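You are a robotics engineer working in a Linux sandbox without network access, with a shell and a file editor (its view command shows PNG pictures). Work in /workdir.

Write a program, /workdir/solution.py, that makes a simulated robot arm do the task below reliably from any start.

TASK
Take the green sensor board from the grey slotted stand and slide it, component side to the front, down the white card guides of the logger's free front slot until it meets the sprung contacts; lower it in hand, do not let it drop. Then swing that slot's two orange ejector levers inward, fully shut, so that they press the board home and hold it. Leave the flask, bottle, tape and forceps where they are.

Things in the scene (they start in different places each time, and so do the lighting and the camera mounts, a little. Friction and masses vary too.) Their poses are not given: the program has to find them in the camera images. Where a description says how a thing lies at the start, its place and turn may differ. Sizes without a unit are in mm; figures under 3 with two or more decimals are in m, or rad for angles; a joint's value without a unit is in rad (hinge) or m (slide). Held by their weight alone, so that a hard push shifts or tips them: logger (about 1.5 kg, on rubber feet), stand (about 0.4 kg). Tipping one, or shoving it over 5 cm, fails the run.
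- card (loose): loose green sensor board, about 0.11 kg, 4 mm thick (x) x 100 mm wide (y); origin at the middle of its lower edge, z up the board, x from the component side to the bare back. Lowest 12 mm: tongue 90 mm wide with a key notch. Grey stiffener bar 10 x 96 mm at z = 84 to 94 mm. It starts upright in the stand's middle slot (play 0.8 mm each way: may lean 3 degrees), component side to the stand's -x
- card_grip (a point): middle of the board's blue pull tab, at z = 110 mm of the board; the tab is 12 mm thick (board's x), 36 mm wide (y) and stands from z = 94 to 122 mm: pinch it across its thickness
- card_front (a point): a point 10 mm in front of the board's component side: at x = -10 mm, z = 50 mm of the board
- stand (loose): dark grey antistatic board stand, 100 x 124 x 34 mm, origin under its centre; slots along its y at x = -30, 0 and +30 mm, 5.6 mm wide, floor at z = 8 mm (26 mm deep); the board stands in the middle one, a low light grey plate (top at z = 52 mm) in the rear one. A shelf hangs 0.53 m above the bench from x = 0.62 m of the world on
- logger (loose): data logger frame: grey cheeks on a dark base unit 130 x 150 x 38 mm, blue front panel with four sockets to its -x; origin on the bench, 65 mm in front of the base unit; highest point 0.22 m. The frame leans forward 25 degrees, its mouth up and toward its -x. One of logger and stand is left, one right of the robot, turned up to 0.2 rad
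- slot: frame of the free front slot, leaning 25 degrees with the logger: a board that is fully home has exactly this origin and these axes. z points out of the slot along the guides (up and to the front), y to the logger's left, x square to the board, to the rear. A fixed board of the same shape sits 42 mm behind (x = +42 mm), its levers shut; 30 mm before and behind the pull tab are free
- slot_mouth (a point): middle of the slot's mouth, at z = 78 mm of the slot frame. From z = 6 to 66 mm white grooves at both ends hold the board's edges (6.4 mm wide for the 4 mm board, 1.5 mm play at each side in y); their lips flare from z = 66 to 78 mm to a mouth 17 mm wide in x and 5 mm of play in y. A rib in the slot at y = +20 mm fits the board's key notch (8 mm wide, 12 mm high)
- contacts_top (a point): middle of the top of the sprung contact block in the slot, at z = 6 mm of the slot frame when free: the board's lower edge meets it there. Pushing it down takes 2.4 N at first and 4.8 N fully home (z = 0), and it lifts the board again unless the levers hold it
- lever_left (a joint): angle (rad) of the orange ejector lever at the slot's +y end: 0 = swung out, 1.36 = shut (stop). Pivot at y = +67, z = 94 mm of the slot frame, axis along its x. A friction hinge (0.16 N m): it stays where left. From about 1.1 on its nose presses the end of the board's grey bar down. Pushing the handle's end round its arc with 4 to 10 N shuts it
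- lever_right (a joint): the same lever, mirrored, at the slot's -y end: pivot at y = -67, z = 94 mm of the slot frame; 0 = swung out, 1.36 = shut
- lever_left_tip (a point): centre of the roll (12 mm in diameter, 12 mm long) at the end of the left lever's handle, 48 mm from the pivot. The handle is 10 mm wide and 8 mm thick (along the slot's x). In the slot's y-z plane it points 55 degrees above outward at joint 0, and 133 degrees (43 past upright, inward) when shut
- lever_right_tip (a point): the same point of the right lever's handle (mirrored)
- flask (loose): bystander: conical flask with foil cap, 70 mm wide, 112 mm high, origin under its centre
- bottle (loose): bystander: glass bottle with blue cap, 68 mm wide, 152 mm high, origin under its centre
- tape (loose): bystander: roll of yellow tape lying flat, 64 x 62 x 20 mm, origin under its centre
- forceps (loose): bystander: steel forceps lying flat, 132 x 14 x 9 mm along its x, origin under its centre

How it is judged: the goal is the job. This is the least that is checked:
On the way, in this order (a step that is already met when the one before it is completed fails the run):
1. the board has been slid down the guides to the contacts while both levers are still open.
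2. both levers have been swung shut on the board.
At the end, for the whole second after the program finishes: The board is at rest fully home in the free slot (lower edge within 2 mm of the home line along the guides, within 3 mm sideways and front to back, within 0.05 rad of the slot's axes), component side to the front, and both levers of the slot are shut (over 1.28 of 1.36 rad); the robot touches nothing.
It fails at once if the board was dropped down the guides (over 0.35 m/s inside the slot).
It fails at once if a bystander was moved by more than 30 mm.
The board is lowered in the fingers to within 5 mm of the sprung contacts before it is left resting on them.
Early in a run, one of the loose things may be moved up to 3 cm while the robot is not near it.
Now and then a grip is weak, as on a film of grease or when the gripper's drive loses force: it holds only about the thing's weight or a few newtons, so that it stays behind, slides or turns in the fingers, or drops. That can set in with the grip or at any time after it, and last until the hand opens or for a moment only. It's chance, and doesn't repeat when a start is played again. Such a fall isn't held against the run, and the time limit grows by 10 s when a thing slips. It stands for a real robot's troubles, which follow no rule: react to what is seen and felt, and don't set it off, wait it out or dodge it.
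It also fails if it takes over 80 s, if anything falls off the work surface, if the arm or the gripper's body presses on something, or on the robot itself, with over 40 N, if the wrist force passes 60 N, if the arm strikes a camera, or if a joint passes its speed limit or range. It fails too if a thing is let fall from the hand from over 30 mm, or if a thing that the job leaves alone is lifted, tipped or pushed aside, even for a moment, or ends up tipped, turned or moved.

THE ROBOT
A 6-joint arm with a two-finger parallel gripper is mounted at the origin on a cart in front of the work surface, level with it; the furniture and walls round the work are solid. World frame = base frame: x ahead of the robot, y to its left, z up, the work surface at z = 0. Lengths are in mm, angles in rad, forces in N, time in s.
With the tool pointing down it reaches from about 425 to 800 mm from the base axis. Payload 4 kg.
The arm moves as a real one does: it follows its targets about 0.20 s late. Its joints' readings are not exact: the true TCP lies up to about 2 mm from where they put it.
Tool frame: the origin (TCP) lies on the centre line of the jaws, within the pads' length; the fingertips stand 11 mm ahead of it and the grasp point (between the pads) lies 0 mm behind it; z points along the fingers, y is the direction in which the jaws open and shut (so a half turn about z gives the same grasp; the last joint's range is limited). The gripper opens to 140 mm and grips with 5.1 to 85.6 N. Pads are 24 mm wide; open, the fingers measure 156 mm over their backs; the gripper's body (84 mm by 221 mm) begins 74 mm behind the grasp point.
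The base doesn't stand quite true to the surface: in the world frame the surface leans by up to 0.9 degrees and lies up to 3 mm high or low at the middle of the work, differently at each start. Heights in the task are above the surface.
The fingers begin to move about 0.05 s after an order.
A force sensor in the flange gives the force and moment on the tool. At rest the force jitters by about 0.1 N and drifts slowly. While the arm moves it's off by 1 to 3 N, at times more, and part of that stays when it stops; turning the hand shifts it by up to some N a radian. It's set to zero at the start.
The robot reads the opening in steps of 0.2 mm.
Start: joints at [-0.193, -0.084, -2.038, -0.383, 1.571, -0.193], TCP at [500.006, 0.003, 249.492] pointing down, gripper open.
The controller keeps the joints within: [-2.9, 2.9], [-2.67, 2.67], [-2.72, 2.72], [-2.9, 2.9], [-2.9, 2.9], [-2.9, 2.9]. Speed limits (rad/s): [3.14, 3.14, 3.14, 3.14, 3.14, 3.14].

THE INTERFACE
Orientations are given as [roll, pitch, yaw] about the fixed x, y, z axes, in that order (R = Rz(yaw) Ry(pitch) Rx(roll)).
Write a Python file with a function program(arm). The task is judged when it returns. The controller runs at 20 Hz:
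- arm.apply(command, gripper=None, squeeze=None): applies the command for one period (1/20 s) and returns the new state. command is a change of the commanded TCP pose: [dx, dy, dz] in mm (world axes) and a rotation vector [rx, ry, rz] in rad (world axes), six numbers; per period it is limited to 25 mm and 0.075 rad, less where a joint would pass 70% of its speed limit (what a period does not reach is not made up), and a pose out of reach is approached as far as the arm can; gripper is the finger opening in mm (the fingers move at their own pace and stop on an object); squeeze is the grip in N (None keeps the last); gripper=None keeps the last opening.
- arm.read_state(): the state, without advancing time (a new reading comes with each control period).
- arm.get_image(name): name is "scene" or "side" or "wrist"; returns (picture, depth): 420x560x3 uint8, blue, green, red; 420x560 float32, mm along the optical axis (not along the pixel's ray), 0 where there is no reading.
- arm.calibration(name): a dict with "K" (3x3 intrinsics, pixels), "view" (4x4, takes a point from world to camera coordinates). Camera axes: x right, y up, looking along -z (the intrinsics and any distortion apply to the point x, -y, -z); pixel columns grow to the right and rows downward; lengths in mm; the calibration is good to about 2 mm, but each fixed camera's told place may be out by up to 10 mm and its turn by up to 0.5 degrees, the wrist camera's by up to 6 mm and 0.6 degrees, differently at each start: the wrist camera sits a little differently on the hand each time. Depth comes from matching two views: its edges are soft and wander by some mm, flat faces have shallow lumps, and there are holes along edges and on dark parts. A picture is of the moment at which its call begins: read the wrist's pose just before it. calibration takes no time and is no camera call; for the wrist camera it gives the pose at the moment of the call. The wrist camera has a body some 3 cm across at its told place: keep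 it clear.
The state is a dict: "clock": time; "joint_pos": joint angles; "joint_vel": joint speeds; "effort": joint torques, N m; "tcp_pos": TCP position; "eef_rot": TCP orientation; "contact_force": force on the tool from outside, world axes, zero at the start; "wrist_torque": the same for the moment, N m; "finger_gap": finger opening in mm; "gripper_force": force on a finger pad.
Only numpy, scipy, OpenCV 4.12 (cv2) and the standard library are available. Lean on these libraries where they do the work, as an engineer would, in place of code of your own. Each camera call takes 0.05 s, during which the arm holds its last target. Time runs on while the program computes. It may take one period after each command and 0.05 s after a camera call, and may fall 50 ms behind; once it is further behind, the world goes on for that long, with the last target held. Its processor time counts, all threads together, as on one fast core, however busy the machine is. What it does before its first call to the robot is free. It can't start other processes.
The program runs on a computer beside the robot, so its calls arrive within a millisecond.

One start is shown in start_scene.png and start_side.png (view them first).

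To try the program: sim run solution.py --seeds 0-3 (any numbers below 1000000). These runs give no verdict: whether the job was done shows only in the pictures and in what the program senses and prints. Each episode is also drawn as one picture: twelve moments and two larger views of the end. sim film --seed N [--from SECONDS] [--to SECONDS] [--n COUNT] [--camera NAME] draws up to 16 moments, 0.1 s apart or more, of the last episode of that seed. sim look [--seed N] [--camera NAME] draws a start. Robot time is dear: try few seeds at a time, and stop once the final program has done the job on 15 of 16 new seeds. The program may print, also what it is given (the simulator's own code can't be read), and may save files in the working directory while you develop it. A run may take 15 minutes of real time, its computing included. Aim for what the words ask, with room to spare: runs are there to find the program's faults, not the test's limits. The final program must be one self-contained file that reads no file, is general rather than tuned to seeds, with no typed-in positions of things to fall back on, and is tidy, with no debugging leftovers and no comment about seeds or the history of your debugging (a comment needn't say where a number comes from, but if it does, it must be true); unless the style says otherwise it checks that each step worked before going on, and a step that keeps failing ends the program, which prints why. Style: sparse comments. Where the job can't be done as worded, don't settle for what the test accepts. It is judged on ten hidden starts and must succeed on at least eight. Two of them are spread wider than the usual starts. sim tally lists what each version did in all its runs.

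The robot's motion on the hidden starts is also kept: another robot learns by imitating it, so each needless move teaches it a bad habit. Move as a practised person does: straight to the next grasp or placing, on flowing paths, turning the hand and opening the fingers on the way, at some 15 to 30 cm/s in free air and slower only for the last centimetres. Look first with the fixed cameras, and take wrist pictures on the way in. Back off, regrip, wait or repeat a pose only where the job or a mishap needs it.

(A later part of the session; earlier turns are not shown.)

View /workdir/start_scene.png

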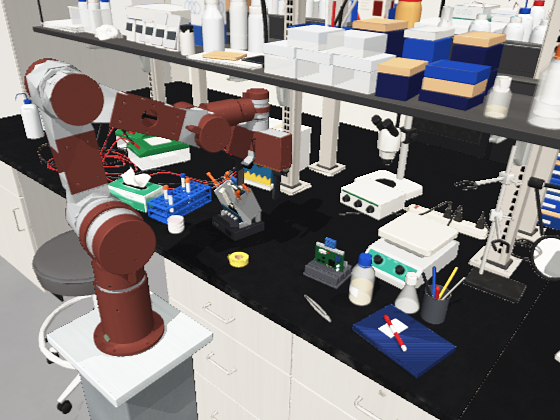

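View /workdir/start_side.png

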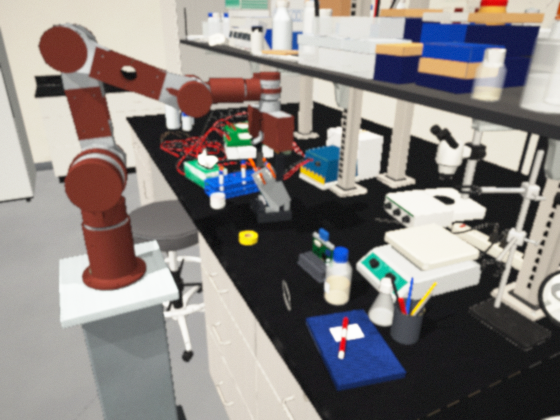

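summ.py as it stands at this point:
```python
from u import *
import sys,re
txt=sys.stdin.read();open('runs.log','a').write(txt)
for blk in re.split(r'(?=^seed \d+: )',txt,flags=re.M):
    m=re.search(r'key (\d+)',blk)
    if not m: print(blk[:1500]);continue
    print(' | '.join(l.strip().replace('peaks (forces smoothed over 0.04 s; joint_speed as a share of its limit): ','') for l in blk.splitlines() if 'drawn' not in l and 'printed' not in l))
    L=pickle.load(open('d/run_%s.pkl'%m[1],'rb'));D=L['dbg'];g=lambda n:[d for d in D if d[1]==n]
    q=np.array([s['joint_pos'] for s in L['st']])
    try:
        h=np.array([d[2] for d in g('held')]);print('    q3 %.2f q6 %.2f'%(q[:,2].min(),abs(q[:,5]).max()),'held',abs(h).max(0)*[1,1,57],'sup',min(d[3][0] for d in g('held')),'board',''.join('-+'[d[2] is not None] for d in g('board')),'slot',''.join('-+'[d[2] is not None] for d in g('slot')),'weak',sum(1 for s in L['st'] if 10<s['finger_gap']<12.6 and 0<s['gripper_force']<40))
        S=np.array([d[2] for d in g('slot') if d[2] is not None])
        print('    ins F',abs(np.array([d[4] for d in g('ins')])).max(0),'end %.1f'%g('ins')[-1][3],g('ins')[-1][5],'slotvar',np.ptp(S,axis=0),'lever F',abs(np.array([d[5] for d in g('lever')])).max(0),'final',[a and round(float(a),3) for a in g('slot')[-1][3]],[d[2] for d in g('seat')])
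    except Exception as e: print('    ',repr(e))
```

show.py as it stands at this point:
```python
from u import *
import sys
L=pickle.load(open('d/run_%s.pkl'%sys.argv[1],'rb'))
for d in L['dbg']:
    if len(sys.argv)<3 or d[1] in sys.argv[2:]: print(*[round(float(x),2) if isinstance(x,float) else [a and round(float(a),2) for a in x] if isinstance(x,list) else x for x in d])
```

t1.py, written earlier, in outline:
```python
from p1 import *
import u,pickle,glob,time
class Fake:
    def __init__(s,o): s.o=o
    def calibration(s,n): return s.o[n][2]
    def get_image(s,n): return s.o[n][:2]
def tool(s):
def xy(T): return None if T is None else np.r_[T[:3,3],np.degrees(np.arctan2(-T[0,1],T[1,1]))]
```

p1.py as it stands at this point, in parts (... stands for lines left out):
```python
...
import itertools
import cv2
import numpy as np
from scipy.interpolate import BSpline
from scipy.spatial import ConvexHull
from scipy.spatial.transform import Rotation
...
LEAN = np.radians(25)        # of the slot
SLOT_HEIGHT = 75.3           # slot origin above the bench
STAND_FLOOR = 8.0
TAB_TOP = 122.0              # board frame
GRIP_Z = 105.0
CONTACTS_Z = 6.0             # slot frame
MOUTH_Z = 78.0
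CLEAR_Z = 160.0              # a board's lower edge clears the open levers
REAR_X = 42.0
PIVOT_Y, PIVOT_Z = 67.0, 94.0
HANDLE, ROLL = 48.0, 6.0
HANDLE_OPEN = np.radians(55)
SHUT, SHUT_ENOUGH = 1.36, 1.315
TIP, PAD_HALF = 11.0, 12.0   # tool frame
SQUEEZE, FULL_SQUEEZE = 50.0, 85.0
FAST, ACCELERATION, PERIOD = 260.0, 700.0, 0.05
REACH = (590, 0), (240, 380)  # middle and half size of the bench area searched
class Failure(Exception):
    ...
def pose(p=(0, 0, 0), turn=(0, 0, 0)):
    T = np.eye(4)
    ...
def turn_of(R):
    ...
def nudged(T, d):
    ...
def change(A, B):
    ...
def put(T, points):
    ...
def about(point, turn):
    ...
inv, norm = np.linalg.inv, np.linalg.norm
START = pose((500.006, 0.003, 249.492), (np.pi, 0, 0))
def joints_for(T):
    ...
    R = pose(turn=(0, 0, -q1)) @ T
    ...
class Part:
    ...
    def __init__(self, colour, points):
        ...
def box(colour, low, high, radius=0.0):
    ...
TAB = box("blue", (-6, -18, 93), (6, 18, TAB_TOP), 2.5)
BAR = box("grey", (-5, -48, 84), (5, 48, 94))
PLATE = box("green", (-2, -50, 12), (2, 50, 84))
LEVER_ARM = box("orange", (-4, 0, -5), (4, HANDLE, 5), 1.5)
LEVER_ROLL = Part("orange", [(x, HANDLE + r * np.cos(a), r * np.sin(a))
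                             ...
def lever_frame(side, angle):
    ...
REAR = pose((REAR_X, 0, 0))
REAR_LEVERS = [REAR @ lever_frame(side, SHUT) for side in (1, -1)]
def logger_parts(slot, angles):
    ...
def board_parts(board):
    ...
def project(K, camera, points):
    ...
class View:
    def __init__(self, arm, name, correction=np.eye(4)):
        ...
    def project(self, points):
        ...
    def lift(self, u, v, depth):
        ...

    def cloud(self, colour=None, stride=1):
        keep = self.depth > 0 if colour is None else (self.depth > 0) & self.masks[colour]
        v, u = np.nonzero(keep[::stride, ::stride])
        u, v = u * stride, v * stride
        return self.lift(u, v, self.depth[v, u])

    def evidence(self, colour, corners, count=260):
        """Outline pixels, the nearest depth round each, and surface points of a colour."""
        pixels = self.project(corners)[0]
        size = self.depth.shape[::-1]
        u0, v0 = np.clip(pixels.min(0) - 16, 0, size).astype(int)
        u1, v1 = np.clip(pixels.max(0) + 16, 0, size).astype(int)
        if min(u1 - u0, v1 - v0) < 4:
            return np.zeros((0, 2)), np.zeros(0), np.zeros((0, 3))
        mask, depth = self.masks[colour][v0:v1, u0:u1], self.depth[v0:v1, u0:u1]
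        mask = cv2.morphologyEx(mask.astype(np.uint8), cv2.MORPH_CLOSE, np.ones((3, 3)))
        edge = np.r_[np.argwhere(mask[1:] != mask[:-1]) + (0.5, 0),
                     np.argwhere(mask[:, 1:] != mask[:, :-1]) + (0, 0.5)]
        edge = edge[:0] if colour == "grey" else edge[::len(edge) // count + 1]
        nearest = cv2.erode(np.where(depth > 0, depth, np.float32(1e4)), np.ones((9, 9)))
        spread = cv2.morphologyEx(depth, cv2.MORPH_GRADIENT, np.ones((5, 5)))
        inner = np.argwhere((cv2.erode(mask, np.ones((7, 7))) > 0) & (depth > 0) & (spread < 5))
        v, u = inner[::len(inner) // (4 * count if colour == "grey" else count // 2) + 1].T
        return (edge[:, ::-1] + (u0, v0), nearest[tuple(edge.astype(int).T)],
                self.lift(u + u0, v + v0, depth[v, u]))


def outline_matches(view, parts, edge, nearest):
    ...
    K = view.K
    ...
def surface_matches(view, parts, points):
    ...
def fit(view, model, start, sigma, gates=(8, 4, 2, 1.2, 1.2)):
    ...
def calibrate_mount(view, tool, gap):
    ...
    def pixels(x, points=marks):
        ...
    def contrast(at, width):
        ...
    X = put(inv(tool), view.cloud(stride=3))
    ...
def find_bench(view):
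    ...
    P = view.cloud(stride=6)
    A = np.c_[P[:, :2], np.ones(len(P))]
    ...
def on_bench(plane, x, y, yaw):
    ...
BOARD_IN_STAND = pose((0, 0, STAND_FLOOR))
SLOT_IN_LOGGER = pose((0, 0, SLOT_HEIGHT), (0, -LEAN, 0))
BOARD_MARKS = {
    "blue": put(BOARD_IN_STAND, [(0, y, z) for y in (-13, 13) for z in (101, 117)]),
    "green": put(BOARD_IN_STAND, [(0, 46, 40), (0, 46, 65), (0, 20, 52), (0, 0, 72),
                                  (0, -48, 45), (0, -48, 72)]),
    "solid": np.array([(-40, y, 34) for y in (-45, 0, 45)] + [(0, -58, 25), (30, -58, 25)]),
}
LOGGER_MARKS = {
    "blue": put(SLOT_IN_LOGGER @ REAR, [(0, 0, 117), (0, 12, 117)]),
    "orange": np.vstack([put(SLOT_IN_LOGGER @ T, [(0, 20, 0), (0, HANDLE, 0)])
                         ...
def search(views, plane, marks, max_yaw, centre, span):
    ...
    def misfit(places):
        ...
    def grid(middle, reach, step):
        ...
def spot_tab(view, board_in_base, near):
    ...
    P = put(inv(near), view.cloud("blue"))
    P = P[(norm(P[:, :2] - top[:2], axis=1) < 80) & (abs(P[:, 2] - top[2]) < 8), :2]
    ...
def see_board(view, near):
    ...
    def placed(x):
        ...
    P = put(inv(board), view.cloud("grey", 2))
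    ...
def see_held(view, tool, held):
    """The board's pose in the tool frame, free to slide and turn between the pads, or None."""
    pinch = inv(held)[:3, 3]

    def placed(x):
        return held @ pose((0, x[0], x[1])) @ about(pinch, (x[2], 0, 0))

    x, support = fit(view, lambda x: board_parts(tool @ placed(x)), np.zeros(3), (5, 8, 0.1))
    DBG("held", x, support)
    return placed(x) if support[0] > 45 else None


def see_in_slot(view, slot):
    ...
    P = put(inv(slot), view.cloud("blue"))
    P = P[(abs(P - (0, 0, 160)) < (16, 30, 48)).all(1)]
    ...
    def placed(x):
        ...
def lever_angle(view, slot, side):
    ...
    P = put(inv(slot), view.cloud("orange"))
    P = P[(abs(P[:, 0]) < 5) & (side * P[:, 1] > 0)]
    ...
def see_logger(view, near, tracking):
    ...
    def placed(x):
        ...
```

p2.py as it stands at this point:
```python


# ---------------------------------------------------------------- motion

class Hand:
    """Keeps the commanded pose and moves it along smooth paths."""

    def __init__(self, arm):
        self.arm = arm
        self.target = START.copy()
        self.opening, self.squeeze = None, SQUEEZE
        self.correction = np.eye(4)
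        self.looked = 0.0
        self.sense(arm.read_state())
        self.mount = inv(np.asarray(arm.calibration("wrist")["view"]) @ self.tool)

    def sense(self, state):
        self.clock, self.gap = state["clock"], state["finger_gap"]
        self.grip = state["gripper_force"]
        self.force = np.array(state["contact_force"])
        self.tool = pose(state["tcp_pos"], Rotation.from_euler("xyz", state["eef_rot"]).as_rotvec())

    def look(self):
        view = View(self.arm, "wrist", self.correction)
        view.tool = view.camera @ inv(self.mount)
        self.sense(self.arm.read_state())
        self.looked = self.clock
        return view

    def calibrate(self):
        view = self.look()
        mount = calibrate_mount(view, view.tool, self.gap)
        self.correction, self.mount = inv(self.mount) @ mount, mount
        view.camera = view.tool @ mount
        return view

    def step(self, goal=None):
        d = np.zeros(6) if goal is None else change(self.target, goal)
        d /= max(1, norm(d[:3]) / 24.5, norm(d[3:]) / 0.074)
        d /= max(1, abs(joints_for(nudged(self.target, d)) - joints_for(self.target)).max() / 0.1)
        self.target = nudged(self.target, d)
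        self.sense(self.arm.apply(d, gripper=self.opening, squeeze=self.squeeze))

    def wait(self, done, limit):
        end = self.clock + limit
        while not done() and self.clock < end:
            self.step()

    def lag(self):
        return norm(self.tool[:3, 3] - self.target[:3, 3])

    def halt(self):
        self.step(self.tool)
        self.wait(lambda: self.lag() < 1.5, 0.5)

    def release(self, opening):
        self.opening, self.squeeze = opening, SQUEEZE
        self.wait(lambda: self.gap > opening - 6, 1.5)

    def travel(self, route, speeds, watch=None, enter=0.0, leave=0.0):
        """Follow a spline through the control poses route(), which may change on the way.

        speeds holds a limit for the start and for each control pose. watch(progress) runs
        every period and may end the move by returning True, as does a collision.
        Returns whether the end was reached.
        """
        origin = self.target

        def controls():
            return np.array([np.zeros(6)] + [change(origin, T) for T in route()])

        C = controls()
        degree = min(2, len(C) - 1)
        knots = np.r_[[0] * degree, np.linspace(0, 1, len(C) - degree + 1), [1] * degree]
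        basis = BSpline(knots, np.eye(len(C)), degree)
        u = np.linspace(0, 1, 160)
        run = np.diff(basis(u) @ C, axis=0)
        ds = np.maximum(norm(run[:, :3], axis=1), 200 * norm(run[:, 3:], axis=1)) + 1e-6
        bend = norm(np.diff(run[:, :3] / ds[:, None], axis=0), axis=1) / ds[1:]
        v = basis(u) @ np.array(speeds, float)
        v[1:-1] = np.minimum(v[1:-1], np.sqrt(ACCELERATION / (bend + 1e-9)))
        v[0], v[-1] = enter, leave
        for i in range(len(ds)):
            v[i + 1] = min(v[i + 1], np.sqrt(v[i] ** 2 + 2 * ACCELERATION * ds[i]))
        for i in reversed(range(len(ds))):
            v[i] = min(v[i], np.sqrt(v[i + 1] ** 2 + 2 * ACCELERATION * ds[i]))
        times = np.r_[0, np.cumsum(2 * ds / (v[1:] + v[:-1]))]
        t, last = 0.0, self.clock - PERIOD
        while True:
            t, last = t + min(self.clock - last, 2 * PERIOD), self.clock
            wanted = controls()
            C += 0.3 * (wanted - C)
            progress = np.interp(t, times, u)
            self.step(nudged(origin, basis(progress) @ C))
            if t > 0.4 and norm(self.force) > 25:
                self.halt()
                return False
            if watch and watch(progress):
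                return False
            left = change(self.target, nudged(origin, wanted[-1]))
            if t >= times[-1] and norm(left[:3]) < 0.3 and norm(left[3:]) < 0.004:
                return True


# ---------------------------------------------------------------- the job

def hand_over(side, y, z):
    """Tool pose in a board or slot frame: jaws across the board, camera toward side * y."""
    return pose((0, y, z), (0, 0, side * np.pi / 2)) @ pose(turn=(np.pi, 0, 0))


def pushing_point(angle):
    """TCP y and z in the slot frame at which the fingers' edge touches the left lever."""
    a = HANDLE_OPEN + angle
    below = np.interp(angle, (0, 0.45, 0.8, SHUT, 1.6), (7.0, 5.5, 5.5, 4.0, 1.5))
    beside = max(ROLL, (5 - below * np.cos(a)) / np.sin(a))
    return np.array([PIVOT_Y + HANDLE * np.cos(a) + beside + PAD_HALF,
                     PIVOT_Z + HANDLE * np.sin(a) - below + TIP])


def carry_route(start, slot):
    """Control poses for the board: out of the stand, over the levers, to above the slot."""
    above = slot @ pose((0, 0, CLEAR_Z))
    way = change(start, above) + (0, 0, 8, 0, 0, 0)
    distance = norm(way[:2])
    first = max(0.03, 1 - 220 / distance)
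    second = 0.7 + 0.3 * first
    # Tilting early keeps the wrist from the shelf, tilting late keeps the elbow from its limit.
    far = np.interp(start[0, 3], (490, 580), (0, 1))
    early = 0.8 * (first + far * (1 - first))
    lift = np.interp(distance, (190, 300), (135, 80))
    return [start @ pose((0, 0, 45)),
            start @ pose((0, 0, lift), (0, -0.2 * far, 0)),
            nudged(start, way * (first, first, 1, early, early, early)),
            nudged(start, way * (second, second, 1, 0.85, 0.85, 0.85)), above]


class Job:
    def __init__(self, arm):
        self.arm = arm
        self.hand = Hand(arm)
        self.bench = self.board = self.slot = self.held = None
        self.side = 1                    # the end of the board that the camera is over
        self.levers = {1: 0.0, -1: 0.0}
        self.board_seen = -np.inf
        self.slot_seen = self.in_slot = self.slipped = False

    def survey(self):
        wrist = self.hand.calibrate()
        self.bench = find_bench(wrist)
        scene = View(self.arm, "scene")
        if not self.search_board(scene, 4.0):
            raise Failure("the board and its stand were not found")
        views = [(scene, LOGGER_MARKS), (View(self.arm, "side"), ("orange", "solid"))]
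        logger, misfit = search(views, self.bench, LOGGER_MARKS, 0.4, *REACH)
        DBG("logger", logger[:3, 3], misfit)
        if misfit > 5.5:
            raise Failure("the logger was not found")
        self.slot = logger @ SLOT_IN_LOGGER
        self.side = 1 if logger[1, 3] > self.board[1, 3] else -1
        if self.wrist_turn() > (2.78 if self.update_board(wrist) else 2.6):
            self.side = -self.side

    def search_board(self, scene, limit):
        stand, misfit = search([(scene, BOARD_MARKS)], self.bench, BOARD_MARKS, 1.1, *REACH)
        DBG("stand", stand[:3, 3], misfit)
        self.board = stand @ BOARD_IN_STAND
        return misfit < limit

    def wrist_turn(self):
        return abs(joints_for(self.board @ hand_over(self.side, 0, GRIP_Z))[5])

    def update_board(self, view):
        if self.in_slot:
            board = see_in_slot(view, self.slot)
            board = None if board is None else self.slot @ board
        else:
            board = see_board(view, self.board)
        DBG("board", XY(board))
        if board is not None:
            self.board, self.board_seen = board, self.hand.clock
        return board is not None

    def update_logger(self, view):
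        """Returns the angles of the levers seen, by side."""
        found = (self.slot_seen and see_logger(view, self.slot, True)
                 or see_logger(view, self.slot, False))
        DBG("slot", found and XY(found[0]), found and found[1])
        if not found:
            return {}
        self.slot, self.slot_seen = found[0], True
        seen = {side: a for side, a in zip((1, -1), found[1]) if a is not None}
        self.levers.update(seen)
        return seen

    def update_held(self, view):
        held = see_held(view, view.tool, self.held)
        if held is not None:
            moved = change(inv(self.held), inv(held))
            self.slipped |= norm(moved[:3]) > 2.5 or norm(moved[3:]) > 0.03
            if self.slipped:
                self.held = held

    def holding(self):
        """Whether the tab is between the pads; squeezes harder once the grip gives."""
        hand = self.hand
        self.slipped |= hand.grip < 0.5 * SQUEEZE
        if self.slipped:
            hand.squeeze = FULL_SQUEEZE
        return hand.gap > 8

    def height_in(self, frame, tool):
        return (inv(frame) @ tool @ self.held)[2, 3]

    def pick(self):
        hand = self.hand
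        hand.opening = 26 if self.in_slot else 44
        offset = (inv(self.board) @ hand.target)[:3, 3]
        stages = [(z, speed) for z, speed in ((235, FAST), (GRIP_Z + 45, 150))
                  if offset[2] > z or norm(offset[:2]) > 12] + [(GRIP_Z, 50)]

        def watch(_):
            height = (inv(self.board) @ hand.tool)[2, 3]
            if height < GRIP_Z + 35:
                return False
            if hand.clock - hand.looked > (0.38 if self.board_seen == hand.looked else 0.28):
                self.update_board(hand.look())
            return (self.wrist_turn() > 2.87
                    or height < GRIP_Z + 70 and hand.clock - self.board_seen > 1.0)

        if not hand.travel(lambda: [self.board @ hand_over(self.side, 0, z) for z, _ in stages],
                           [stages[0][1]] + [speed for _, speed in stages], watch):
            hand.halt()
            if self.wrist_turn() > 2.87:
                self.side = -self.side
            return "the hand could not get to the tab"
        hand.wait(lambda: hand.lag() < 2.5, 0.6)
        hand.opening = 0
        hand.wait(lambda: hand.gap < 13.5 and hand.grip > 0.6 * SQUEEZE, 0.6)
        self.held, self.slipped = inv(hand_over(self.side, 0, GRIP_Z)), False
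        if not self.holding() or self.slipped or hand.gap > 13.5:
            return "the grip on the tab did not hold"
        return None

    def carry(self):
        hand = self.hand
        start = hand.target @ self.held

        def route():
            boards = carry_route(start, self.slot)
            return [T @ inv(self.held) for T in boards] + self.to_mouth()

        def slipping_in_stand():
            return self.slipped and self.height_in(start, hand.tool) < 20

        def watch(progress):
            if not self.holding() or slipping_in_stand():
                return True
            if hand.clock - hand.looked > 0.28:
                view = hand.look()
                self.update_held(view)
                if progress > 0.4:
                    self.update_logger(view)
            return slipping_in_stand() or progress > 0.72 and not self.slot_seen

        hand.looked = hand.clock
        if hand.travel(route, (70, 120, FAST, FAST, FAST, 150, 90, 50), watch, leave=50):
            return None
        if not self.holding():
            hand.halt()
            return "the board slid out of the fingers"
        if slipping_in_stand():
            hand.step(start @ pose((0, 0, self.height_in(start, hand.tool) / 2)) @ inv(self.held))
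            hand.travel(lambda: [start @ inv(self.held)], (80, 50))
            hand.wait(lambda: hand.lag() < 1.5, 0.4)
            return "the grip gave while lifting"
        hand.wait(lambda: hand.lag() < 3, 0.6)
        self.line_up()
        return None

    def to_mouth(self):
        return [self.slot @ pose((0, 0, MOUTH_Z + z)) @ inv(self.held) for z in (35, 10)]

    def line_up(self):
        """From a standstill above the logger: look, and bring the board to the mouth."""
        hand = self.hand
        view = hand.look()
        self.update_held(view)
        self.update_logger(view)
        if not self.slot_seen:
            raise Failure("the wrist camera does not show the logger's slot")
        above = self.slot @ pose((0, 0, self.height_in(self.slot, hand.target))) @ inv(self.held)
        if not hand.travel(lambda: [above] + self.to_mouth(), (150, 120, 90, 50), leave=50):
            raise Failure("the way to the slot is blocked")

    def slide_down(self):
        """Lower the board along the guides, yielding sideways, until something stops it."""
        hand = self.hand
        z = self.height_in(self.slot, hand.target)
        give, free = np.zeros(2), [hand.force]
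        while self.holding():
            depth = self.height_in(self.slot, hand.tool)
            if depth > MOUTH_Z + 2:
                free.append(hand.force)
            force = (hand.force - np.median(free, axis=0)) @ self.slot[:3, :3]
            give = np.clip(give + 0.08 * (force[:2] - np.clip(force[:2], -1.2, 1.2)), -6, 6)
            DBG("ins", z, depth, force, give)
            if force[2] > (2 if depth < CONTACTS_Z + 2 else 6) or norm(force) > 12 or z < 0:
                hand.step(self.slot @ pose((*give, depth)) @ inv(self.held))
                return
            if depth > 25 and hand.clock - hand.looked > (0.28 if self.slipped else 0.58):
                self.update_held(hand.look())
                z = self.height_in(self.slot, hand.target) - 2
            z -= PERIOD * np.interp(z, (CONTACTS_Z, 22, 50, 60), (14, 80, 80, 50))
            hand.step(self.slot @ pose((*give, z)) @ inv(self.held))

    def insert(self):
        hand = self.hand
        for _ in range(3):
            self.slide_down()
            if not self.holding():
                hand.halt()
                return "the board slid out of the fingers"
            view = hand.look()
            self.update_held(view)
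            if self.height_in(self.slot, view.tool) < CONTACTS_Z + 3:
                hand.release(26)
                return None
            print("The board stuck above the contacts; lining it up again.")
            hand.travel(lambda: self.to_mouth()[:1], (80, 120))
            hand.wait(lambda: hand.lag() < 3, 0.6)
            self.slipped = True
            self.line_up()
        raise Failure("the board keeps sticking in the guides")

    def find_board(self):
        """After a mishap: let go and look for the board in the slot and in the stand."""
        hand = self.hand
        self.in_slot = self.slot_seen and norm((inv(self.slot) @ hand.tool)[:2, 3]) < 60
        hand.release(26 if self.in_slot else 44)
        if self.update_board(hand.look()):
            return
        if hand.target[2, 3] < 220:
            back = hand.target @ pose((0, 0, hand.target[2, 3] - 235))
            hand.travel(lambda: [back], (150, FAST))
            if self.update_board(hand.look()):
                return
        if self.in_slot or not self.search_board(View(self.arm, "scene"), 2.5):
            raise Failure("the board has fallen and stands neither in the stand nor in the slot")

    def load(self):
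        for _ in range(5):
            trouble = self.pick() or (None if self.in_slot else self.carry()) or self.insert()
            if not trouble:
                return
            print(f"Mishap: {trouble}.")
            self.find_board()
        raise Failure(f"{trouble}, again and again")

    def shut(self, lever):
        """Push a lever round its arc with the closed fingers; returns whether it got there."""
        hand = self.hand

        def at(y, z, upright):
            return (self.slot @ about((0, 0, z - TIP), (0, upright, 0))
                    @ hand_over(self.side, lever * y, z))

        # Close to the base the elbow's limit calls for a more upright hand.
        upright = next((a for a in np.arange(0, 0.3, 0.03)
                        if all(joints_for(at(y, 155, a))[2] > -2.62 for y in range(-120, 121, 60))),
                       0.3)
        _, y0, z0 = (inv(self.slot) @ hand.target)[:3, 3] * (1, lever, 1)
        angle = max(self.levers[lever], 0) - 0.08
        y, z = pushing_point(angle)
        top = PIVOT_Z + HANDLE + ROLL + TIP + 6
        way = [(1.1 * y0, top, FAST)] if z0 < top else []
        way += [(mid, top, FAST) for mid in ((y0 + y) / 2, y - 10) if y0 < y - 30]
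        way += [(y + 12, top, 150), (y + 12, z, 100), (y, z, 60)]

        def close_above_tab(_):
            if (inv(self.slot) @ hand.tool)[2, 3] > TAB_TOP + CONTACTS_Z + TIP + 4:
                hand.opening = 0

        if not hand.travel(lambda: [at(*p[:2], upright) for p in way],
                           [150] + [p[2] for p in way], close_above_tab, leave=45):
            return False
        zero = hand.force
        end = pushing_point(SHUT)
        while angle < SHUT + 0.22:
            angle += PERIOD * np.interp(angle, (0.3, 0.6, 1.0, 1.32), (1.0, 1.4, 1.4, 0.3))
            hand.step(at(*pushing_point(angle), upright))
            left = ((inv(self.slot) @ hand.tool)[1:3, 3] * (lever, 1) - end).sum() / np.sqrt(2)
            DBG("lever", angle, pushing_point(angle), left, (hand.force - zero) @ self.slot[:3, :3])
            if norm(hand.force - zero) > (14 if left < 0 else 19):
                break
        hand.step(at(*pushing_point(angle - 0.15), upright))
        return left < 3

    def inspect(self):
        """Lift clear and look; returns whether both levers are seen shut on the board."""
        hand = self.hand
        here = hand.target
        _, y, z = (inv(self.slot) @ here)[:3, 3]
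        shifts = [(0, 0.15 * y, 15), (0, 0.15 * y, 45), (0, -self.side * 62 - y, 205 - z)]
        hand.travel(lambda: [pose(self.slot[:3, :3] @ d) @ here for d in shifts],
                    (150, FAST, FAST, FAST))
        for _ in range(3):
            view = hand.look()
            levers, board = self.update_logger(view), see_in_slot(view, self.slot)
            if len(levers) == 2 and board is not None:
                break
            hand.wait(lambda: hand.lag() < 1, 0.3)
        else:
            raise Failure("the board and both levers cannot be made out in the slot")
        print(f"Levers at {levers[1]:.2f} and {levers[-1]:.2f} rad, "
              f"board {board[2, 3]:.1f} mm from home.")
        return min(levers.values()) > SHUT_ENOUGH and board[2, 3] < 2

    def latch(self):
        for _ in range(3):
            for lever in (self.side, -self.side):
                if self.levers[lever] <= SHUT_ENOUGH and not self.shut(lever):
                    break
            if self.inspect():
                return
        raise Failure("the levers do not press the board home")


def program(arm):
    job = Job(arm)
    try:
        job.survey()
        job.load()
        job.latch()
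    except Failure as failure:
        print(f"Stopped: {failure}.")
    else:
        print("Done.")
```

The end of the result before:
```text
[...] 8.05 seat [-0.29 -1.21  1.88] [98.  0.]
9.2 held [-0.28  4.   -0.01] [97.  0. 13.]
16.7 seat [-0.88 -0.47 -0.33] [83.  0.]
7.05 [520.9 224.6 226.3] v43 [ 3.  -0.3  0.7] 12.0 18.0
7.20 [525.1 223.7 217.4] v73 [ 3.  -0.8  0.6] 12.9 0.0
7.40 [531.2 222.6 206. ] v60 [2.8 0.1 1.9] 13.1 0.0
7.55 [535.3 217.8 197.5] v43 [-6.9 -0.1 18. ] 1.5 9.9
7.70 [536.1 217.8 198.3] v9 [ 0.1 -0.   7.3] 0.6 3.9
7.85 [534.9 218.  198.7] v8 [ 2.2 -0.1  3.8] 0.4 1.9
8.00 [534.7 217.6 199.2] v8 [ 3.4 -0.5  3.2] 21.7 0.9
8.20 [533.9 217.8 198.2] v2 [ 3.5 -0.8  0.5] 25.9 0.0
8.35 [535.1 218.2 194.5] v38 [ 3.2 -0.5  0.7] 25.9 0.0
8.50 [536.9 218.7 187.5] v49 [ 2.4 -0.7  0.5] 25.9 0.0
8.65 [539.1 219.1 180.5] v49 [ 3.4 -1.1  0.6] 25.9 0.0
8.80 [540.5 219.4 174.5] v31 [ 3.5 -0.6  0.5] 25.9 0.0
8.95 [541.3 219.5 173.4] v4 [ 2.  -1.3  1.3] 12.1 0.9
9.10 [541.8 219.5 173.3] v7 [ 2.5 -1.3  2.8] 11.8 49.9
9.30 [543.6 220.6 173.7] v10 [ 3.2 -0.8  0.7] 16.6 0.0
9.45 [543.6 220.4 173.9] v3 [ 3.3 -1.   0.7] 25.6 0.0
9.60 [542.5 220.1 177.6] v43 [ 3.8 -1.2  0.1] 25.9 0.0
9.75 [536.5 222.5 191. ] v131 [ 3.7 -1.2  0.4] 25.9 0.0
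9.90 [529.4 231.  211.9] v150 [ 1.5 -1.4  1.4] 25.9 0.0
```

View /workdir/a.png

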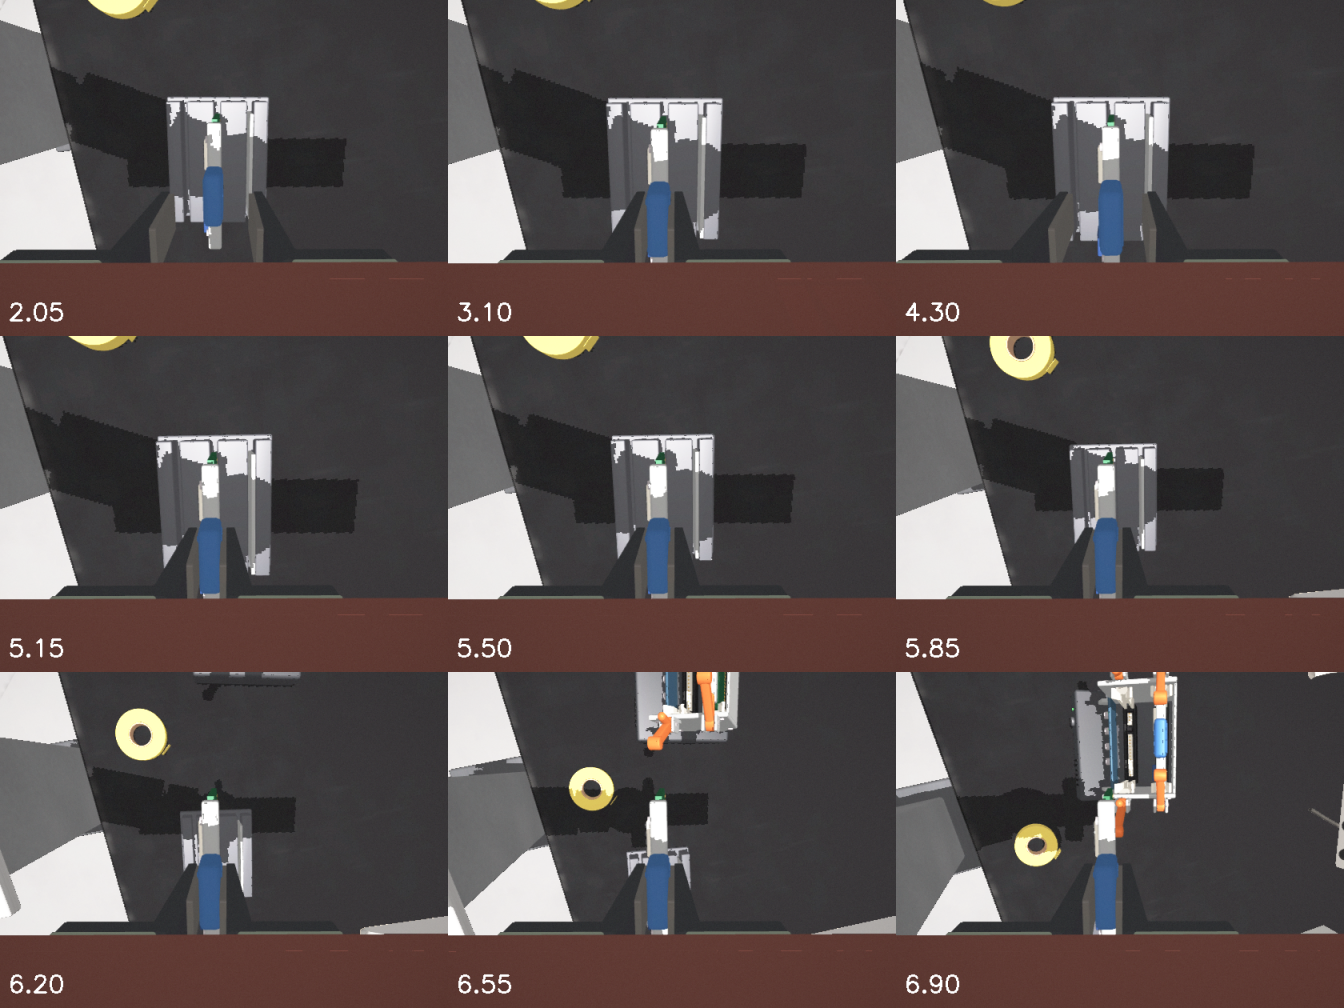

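```bash
cd /workdir; python3 - <<'E'
def rep(s,a,b):
    assert a in s,a
    return s.replace(a,b)
s=open('p1.py').read()
s=rep(s,"colour, corners, count=260):","colour, corners):")
s=rep(s,'edge = edge[:0] if colour == "grey" else edge[::len(edge) // count + 1]','edge = edge[:0] if colour == "grey" else edge[::len(edge) // 800 + 1]')
s=rep(s,'(4 * count if colour == "grey" else count // 2)','(1000 if colour == "grey" else 160)')
s=rep(s,'''DBG("held", x, support)
    return placed(x) if support[0] > 45''','''DBG("held", x, support)
    return placed(x) if support[0] > 60''')
open('p1.py','w').write(s)
s=open('p2.py').read()
s=rep(s,'''    def halt(self):
        self.step(self.tool)
''','''    def halt(self, coast=0.35):
        self.step(nudged(self.tool, coast * change(self.tool, self.target)))
''')
s=rep(s,"                self.halt()\n","                self.halt(coast=0)\n")
a=s.index("            hand.step(start @ pose((0, 0, self.height_in");b=s.index('            return "the grip gave')
s=s[:a]+"            self.set_down(start)\n"+s[b:]
s=rep(s,"    def to_mouth(self):",'''    def set_down(self, place):
        hand = self.hand
        hand.halt()
        self.update_held(hand.look())
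        raised, free = self.height_in(place, hand.target), hand.force
        if self.holding() and raised > 2:
            down = hand.target @ pose((0, 0, raised))
            if hand.travel(lambda: [down], (50, 30), lambda _: norm(hand.force - free) > 5):
                hand.wait(lambda: hand.lag() < 1.5, 0.4)
            else:
                hand.halt(coast=0)

    def to_mouth(self):''')
s=rep(s,"hand.wait(lambda: hand.lag() < 2.5, 0.6)","hand.wait(lambda: hand.lag() < 5, 0.6)")
s=rep(s,"hand.grip > 0.6 * SQUEEZE, 0.6)","hand.grip > 0.6 * SQUEEZE, 0.7)")
open('p2.py','w').write(s)
E
cat p1.py p2.py rec.py > dev.py; sim run dev.py --seeds 100-109 | python3 summ.py
```

```text

seed 100: ran (18.19 s, 0.09 s of it while the program computed) | {'wrist_N': 18.41, 'joint_speed': 0.58} | key 372227 | Mishap: the grip gave while lifting. | Levers at 1.36 and 1.36 rad, board -0.3 mm from home. | Done.
    q3 -2.45 q6 1.49 held [1.28 5.24 0.27] sup 158.0 board ---+++ slot ---++ weak 4
    ins F [0.71 0.83 2.48] end 5.7 [0. 0.] slotvar [0.26 0.14 0.03 0.13] lever F [ 4.11  6.97 15.82] final [1.356, 1.355] [array([-0.02,  0.61, -0.33])]
seed 101: ran (17.26 s, 0.06 s of it while the program computed) | {'wrist_N': 18.6, 'joint_speed': 0.48} | key 371685 | Levers at 1.36 and 1.36 rad, board -0.4 mm from home. | Done.
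    q3 -2.60 q6 1.47 held [0.11 1.   0.42] sup 188.0 board +++++ slot --++++ weak 0
    ins F [1.13 1.13 2.52] end 6.5 [0. 0.] slotvar [2.   3.63 0.27 0.94] lever F [ 2.16  9.01 14.38] final [1.361, 1.359] [array([-1.04,  1.32, -0.36])]
seed 102: ran (16.68 s, 0.08 s of it while the program computed) | {'wrist_N': 17.16, 'joint_speed': 0.54} | key 354940 | Levers at 1.36 and 1.36 rad, board -0.2 mm from home. | Done.
    q3 -2.59 q6 1.90 held [0.28 0.88 0.5 ] sup 144.0 board +++-++ slot --++++ weak 0
    ins F [0.91 0.64 2.29] end 6.0 [0. 0.] slotvar [0.61 0.55 0.35 0.21] lever F [ 3.56  7.04 14.52] final [1.359, 1.363] [array([ 0.34,  1.56, -0.24])]
seed 103: ran (17.04 s, 0.09 s of it while the program computed) | {'wrist_N': 20.22, 'joint_speed': 0.48} | key 378717 | Levers at 1.36 and 1.36 rad, board -0.3 mm from home. | Done.
    q3 -2.51 q6 1.77 held [0.34 0.95 0.49] sup 191.0 board ++-+++ slot --++++ weak 0
    ins F [1.   0.82 2.41] end 6.0 [0. 0.] slotvar [0.23 0.62 0.41 0.36] lever F [ 3.72  6.96 16.12] final [1.356, 1.36] [array([-0.15,  1.5 , -0.26])]
seed 104: ran (17.02 s, 0.07 s of it while the program computed) | {'wrist_N': 18.46, 'joint_speed': 0.46} | key 359481 | Levers at 1.36 and 1.36 rad, board 0.1 mm from home. | Done.
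    q3 -2.51 q6 2.21 held [0.21 0.95 0.26] sup 172.0 board ++++++ slot +++++ weak 0
    ins F [1.24 0.99 2.64] end 5.9 [-0.  0.] slotvar [0.44 0.32 0.73 0.14] lever F [ 3.66  5.34 15.97] final [1.359, 1.363] [array([-0.48, -0.73,  0.08])]
seed 105: ran (16.81 s, 0.11 s of it while the program computed) | {'wrist_N': 16.58, 'joint_speed': 0.54} | key 379266 | Levers at 1.36 and 1.36 rad, board -0.3 mm from home. | Done.
    q3 -2.27 q6 1.77 held [0.39 1.02 0.39] sup 237.0 board +++-++ slot -+++++ weak 0
    ins F [0.86 0.74 2.49] end 6.6 [0. 0.] slotvar [0.29 0.9  0.48 0.19] lever F [ 3.61  6.02 15.02] final [1.361, 1.357] [array([ 0.19, -0.14, -0.31])]
seed 106: ran (15.89 s, 0.09 s of it while the program computed) | {'wrist_N': 17.67, 'joint_speed': 0.54} | key 367586 | Levers at 1.36 and 1.36 rad, board -0.3 mm from home. | Done.
    q3 -2.46 q6 1.68 held [0.22 0.96 0.31] sup 174.0 board ---++ slot -++++ weak 0
    ins F [0.77 0.94 2.11] end 6.4 [0. 0.] slotvar [0.15 0.53 0.14 0.13] lever F [ 2.62  4.86 15.94] final [1.362, 1.361] [array([ 0.13,  0.8 , -0.33])]
seed 107: ran (17.17 s, 0.07 s of it while the program computed) | {'wrist_N': 19.67, 'joint_speed': 0.53} | key 374966 | Levers at 1.36 and 1.37 rad, board -0.1 mm from home. | Done.
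    q3 -2.59 q6 1.35 held [0.72 1.38 0.38] sup 162.0 board --+-++ slot --+++++ weak 0
    ins F [1.03 1.27 2.92] end 6.3 [0.   0.01] slotvar [0.88 0.95 0.55 0.21] lever F [ 2.73  9.   15.29] final [1.364, 1.366] [array([-0.29,  0.69, -0.14])]
seed 108: ran (18.32 s, 0.07 s of it while the program computed) | {'wrist_N': 16.9, 'joint_speed': 0.53} | key 370014 | Mishap: the grip gave while lifting. | Levers at 1.36 and 1.36 rad, board -0.3 mm from home. | Done.
    q3 -2.43 q6 2.62 held [0.55 4.6  0.42] sup 170.0 board +--+++++ slot +++++ weak 4
    ins F [1.36 0.92 2.63] end 5.9 [-0.01  0.  ] slotvar [0.58 0.39 0.51 0.17] lever F [ 3.5   5.83 15.45] final [1.357, 1.36] [array([-0.5 , -1.19, -0.25])]
seed 109: ran (16.97 s, 0.07 s of it while the program computed) | {'wrist_N': 18.92, 'joint_speed': 0.53} | key 357883 | Levers at 1.36 and 1.37 rad, board -0.2 mm from home. | Done. | 10 run
    q3 -2.54 q6 2.29 held [0.19 0.89 0.46] sup 230.0 board ++--++ slot -+++++ weak 0
    ins F [1.4  0.76 2.21] end 6.5 [-0.02  0.  ] slotvar [0.73 0.59 0.48 0.46] lever F [ 3.57  5.65 15.78] final [1.362, 1.366] [array([-0.54, -0.32, -0.22])]
```

```bash
cd /workdir; python3 show.py 371685 slot; cat > lv.py <<'E'
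from t1 import *
import sys
for key in sys.argv[1:]:
    L=pickle.load(open('d/run_%s.pkl'%key,'rb'));D=L['dbg'];print('==',key)
    sl=[d for d in D if d[1]=='slot' and d[2] is not None][-2][2]
    w=View(Fake({'w':L['im'][0][1:4]}),'w');T=tool(L['im'][0][4]);w.camera=T@calibrate_mount(w,T,140.39);pl=find_bench(w)
    S=on_bench(pl,sl[0],sl[1],np.radians(sl[3]))@SLOT_IN_LOGGER;S[:3,3]=sl[:3]
    st={round(s['clock'],3):s for s in L['st']}
    for d in D:
        if d[1]=='lever' and d[2]<1.1: print('%.2f %.2f'%(d[0],d[2]),d[3].round(1),(inv(S)@tool(st[round(d[0],3)]))[:3,3].round(1),d[5].round(1))
E
python3 lv.py 371685 374966
```

```text
4.2 slot None None
4.55 slot None None
4.9 slot [ 499.13 -211.11   75.06   10.54] [0.02, None]
5.25 slot [ 499.76 -211.     75.32   10.31] [None, 0.03]
5.6 slot [ 499.67 -211.09   75.32   10.44] [None, 0.04]
15.9 slot [ 501.13 -214.64   75.21   11.25] [1.36, 1.36]
== 371685
9.35 0.01 [112.3 137.5] [   1.4 -118.   139.1] [-0.   1.1 -0.2]
9.40 0.06 [110.3 139. ] [   1.6 -116.2  137.9] [0.4 0.6 0.5]
9.45 0.11 [108.2 140.4] [   1.6 -114.6  137.3] [0.3 0.4 0.3]
9.50 0.16 [106.1 141.7] [   1.4 -112.9  137.5] [0.2 0.3 0.3]
9.55 0.21 [103.9 142.8] [   1.7 -111.2  138.4] [0.4 0.3 0.4]
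9.60 0.26 [101.6 143.9] [   1.9 -109.9  139.9] [ 0.4 -2.2 -1.6]
9.65 0.31 [ 99.4 144.8] [   1.9 -108.3  141.4] [-0.1 -3.  -1.4]
9.70 0.36 [ 97.1 145.7] [   2.  -106.3  142.6] [ 0.9 -2.7 -0.8]
9.75 0.41 [ 94.5 146.4] [   2.  -104.2  143.7] [ 0.  -3.  -0.3]
9.80 0.47 [ 91.8 147. ] [   2.  -102.1  144.8] [ 0.4 -3.8  1.2]
9.85 0.53 [ 88.9 147.3] [  2.  -99.9 145.8] [-0.4 -3.9  2. ]
9.90 0.59 [ 85.8 147.5] [  2.1 -97.6 146.7] [-0.2 -4.5  2.3]
9.95 0.66 [ 82.4 147.4] [  2.1 -95.1 147.5] [-0.2 -4.9  3.2]
10.00 0.73 [ 79.1 147.1] [  2.2 -92.5 148.2] [-0.8 -5.   4.3]
10.05 0.80 [ 75.9 146.6] [  2.2 -89.6 148.6] [-0.9 -4.9  6.2]
10.10 0.87 [ 73.1 146. ] [  2.3 -86.6 148.8] [-0.3 -4.8  5.8]
10.15 0.94 [ 70.3 145.2] [  2.5 -83.3 148.6] [-0.4 -3.6  5.5]
10.20 1.01 [ 67.7 144.2] [  2.6 -80.  148.1] [-0.1 -4.3  4.9]
10.25 1.08 [ 65.2 143. ] [  2.7 -76.8 147.5] [ 0.3 -3.4  4.3]
13.05 -0.01 [112.9 137.1] [  1.5 121.  139.4] [0.8 0.3 0.3]
13.10 0.04 [110.9 138.6] [  0.8 119.5 137.4] [-0.6  0.1 -0.4]
13.15 0.09 [108.8 140. ] [  0.7 117.5 136.8] [ 0.  -0.4 -0.6]
13.20 0.14 [106.7 141.3] [  1.2 115.2 137.4] [ 0.4 -0.2 -0.6]
13.25 0.19 [104.5 142.5] [  2.  112.8 138.6] [ 0.4 -0.3  1. ]
13.30 0.24 [102.3 143.6] [  2.4 111.4 139.2] [-0.3  4.4  1.8]
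13.35 0.29 [100.1 144.5] [  2.4 110.7 139.4] [-0.5  9.   4.2]
13.40 0.34 [ 97.8 145.4] [  2.4 108.2 140.7] [-0.3  5.8  4. ]
13.45 0.39 [ 95.3 146.2] [  2.1 105.6 141.8] [-0.8  5.1  2.3]
13.50 0.45 [ 92.7 146.9] [  2.1 103.5 142.7] [-1.5  6.   4.7]
13.55 0.51 [ 89.8 147.3] [  2.3 101.2 143.7] [-1.4  6.3  5.9]
13.60 0.57 [ 86.7 147.5] [  2.4  98.5 144.8] [-1.6  6.8  5.5]
13.65 0.64 [ 83.5 147.5] [  2.7  95.7 145.9] [-1.8  6.6  7. ]
13.70 0.71 [ 80.1 147.2] [  2.9  92.7 146.8] [-1.8  6.4  6.2]
13.75 0.78 [ 76.8 146.8] [  3.2  89.7 147.3] [-0.7  5.5  5.6]
13.80 0.85 [ 74.  146.2] [  3.4  86.5 147.6] [-0.5  5.2  4.9]
13.85 0.92 [ 71.2 145.5] [  3.5  83.3 147.6] [0.7 4.4 5.4]
13.90 0.99 [ 68.5 144.6] [  3.3  80.4 147.2] [0.7 3.9 4.8]
13.95 1.06 [ 65.9 143.4] [  3.2  77.3 146.8] [0.7 4.7 4. ]
== 374966
9.65 0.10 [108.6 140.1] [   0.6 -115.7  142.7] [-0.4  1.1  0.6]
9.70 0.15 [106.5 141.4] [   0.7 -113.6  141.1] [-0.1  0.9  0.7]
9.75 0.20 [104.3 142.6] [   0.8 -111.6  140.4] [0.1 1.  0.1]
9.80 0.25 [102.1 143.7] [   0.7 -109.5  140.3] [-0.7  0.7  0.3]
9.85 0.30 [ 99.8 144.6] [   0.9 -107.6  141. ] [-0.6  1.   0.6]
9.90 0.35 [ 97.5 145.5] [   1.  -106.   142.2] [-0.8 -1.6 -1.7]
9.95 0.40 [ 95.1 146.3] [   1.  -104.4  143.4] [-1.3 -1.8 -1.5]
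10.00 0.46 [ 92.4 146.9] [   1.1 -102.3  144.5] [-0.8 -2.2 -0.8]
10.05 0.52 [ 89.5 147.3] [   1.1 -100.2  145.5] [-1.  -2.6 -0.2]
10.10 0.58 [ 86.4 147.5] [  1.2 -97.9 146.5] [-1.5 -2.9  0.5]
10.15 0.65 [ 83.1 147.5] [  1.3 -95.6 147.3] [-1.7 -3.4  1.7]
10.20 0.72 [ 79.8 147.2] [  1.4 -93.  148. ] [-2.  -4.2  2.9]
10.25 0.79 [ 76.5 146.7] [  1.4 -90.2 148.4] [-2.  -4.3  4.9]
10.30 0.86 [ 73.7 146.2] [  1.6 -87.3 148.7] [-2.2 -3.8  6. ]
10.35 0.93 [ 70.9 145.4] [  1.8 -84.1 148.8] [-1.9 -3.4  5.7]
10.40 1.00 [ 68.2 144.4] [  2.  -80.8 148.4] [-1.2 -3.5  5.6]
10.45 1.07 [ 65.7 143.3] [  2.2 -77.6 147.9] [-1.4 -3.   4.9]
13.25 0.14 [106.6 141.3] [  0.8 115.3 143.6] [-0.  -0.3  0.4]
13.30 0.19 [104.5 142.5] [  0.2 113.5 141.8] [-0.2 -0.4 -0.3]
13.35 0.24 [102.2 143.6] [  0.2 111.4 141.2] [-0.3 -0.5  0.2]
13.40 0.29 [100.  144.6] [  0.7 109.  141.7] [ 0.  -0.7  0.4]
13.45 0.34 [ 97.7 145.4] [  1.5 106.5 142.8] [ 0.3 -0.6  1.4]
13.50 0.40 [ 95.2 146.2] [  1.8 105.5 142.9] [-1.6  5.2  3.8]
13.55 0.45 [ 92.6 146.9] [  2.  104.3 143.4] [-2.7  9.   7.6]
13.60 0.51 [ 89.7 147.3] [  2.3 101.5 144.6] [-2.6  7.7  8.2]
13.65 0.58 [ 86.6 147.5] [  2.5  98.8 145.5] [-1.7  6.3  7.7]
13.70 0.65 [ 83.3 147.5] [  2.6  96.1 146.2] [-1.2  5.8  6.5]
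13.75 0.72 [ 80.  147.2] [  2.7  93.1 147. ] [-1.7  5.1  6.3]
13.80 0.79 [ 76.7 146.8] [  2.8  89.9 147.6] [-0.9  4.8  5.6]
13.85 0.86 [ 73.9 146.2] [  2.9  86.7 147.9] [-0.6  4.3  5.3]
13.90 0.93 [ 71.1 145.5] [  3.   83.4 147.9] [-0.2  3.6  4.6]
13.95 1.00 [ 68.4 144.5] [  2.9  80.3 147.6] [0.1 3.4 4.5]
14.00 1.07 [ 65.8 143.3] [  2.7  77.4 147. ] [0.2 3.5 3.9]
```

```bash
cd /workdir; python3 - <<'E'
def rep(s,a,b):
    assert a in s,a
    return s.replace(a,b)
s=open('p2.py').read()
s=rep(s,"(0, 0.45, 0.8, SHUT, 1.6), (7.0, 5.5, 5.5, 4.0, 1.5)","(-0.1, 0.6, 0.85, SHUT, 1.6), (9.5, 5.5, 5.3, 4.0, 1.5)")
s=rep(s,"(y + 12, top, 150), (y + 12, z, 100), (y, z, 60)","(y + 12, top, 150), (y + 12, z - 7, 100), (y, z, 50)")
s=rep(s,"leave=45","leave=38")
s=rep(s,"(0.3, 0.6, 1.0, 1.32), (1.0, 1.4, 1.4, 0.3)","(0.4, 0.7, 1.0, 1.32), (0.75, 1.4, 1.4, 0.33)")
open('p2.py','w').write(s)
E
cat p1.py p2.py rec.py > dev.py; for s in 101 107; do sim run dev.py --seeds $s | python3 summ.py; done; python3 lv.py 371685 | awk 'NR%2==0'
```

```text

seed 101: ran (17.47 s, 0.07 s of it while the program computed) | {'wrist_N': 20.42, 'joint_speed': 0.48} | key 371685 | Levers at 1.36 and 1.36 rad, board -0.3 mm from home. | Done. | 1 run
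    q3 -2.61 q6 1.47 held [0.11 1.   0.42] sup 188.0 board +++++ slot --++++ weak 0
    ins F [1.13 1.13 2.52] end 6.5 [0. 0.] slotvar [0.76 0.21 0.27 0.23] lever F [ 3.08  5.98 15.03] final [1.363, 1.358] [array([-2.25,  1.61, -0.29])]

seed 107: ran (18.72 s, 0.07 s of it while the program computed) | {'wrist_N': 20.34, 'joint_speed': 0.53} | key 374966 | Mishap: the grip gave while lifting. | Levers at 1.37 and 1.36 rad, board 0.0 mm from home. | Done. | 1 run
    q3 -2.60 q6 1.35 held [0.88 4.67 0.52] sup 158.0 board --+-+++ slot --+++++ weak 4
    ins F [0.89 1.06 2.3 ] end 5.4 [0. 0.] slotvar [0.32 0.34 0.52 0.43] lever F [ 2.86  5.37 15.27] final [1.368, 1.36] [array([-0.51,  0.59,  0.  ])]
9.40 -0.01 [112.8 135.2] [   1.2 -119.1  134.7] [0.1 0.1 0.6]
9.50 0.07 [109.7 137.6] [   1.4 -115.4  134.1] [ 0.1 -0.   0.6]
9.60 0.14 [106.6 139.8] [   2.1 -112.5  136. ] [ 0.3 -0.   0.9]
9.70 0.22 [103.3 141.7] [   2.4 -110.   138.6] [ 1.7 -2.5 -1.1]
9.80 0.29 [ 99.9 143.4] [   1.9 -107.   140.5] [ 0.7 -3.4  0.2]
9.90 0.37 [ 96.5 144.8] [   1.9 -103.8  142.4] [ 0.4 -3.8  0.3]
10.00 0.44 [ 92.9 146. ] [   2.  -100.4  144. ] [-0.1 -4.   0.5]
10.10 0.53 [ 88.7 147. ] [  2.  -96.9 145.4] [ 0.3 -4.5  1.5]
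10.20 0.64 [ 83.4 147.5] [  2.  -93.1 146.6] [-0.3 -5.   2.5]
10.30 0.78 [ 77. 147.] [  2.1 -88.6 147.6] [-0.4 -4.6  4.3]
10.40 0.92 [ 71.4 145.6] [  2.2 -83.2 147.9] [-0.4 -4.8  6. ]
10.50 1.06 [ 66.1 143.5] [  2.4 -77.1 147.1] [ 0.  -3.9  5.2]
13.40 0.02 [111.9 135.9] [  1.1 118.5 133.3] [ 0.3 -1.3  0.2]
13.50 0.09 [108.8 138.3] [  2.2 114.8 134.8] [ 0.2 -1.4  1. ]
13.60 0.17 [105.6 140.4] [  2.  112.2 136. ] [ 0.2  1.4 -1.7]
13.70 0.24 [102.3 142.2] [  1.7 109.9 137.5] [-1.1  3.5 -0.1]
13.80 0.32 [ 98.9 143.8] [  1.9 106.3 139.8] [-2.   5.   1.9]
13.90 0.39 [ 95.4 145.2] [  2.  102.7 141.8] [-2.3  5.1  4.3]
14.00 0.47 [ 91.8 146.3] [  2.1  99.  143.6] [-2.2  5.1  4.3]
14.10 0.56 [ 87.2 147.2] [  2.1  95.3 145.1] [-2.6  4.2  4.6]
14.20 0.68 [ 81.6 147.4] [  2.   91.2 146.4] [-2.3  4.1  2.6]
14.30 0.82 [ 75.3 146.6] [  2.1  86.2 147.4] [-2.8  3.8  4. ]
14.40 0.96 [ 69.8 145.1] [  2.4  80.6 147.5] [-0.6  2.6  3.8]
14.50 1.09 [ 64.8 142.8] [  2.6  74.8 146.7] [-0.8  3.1  3.6]
```

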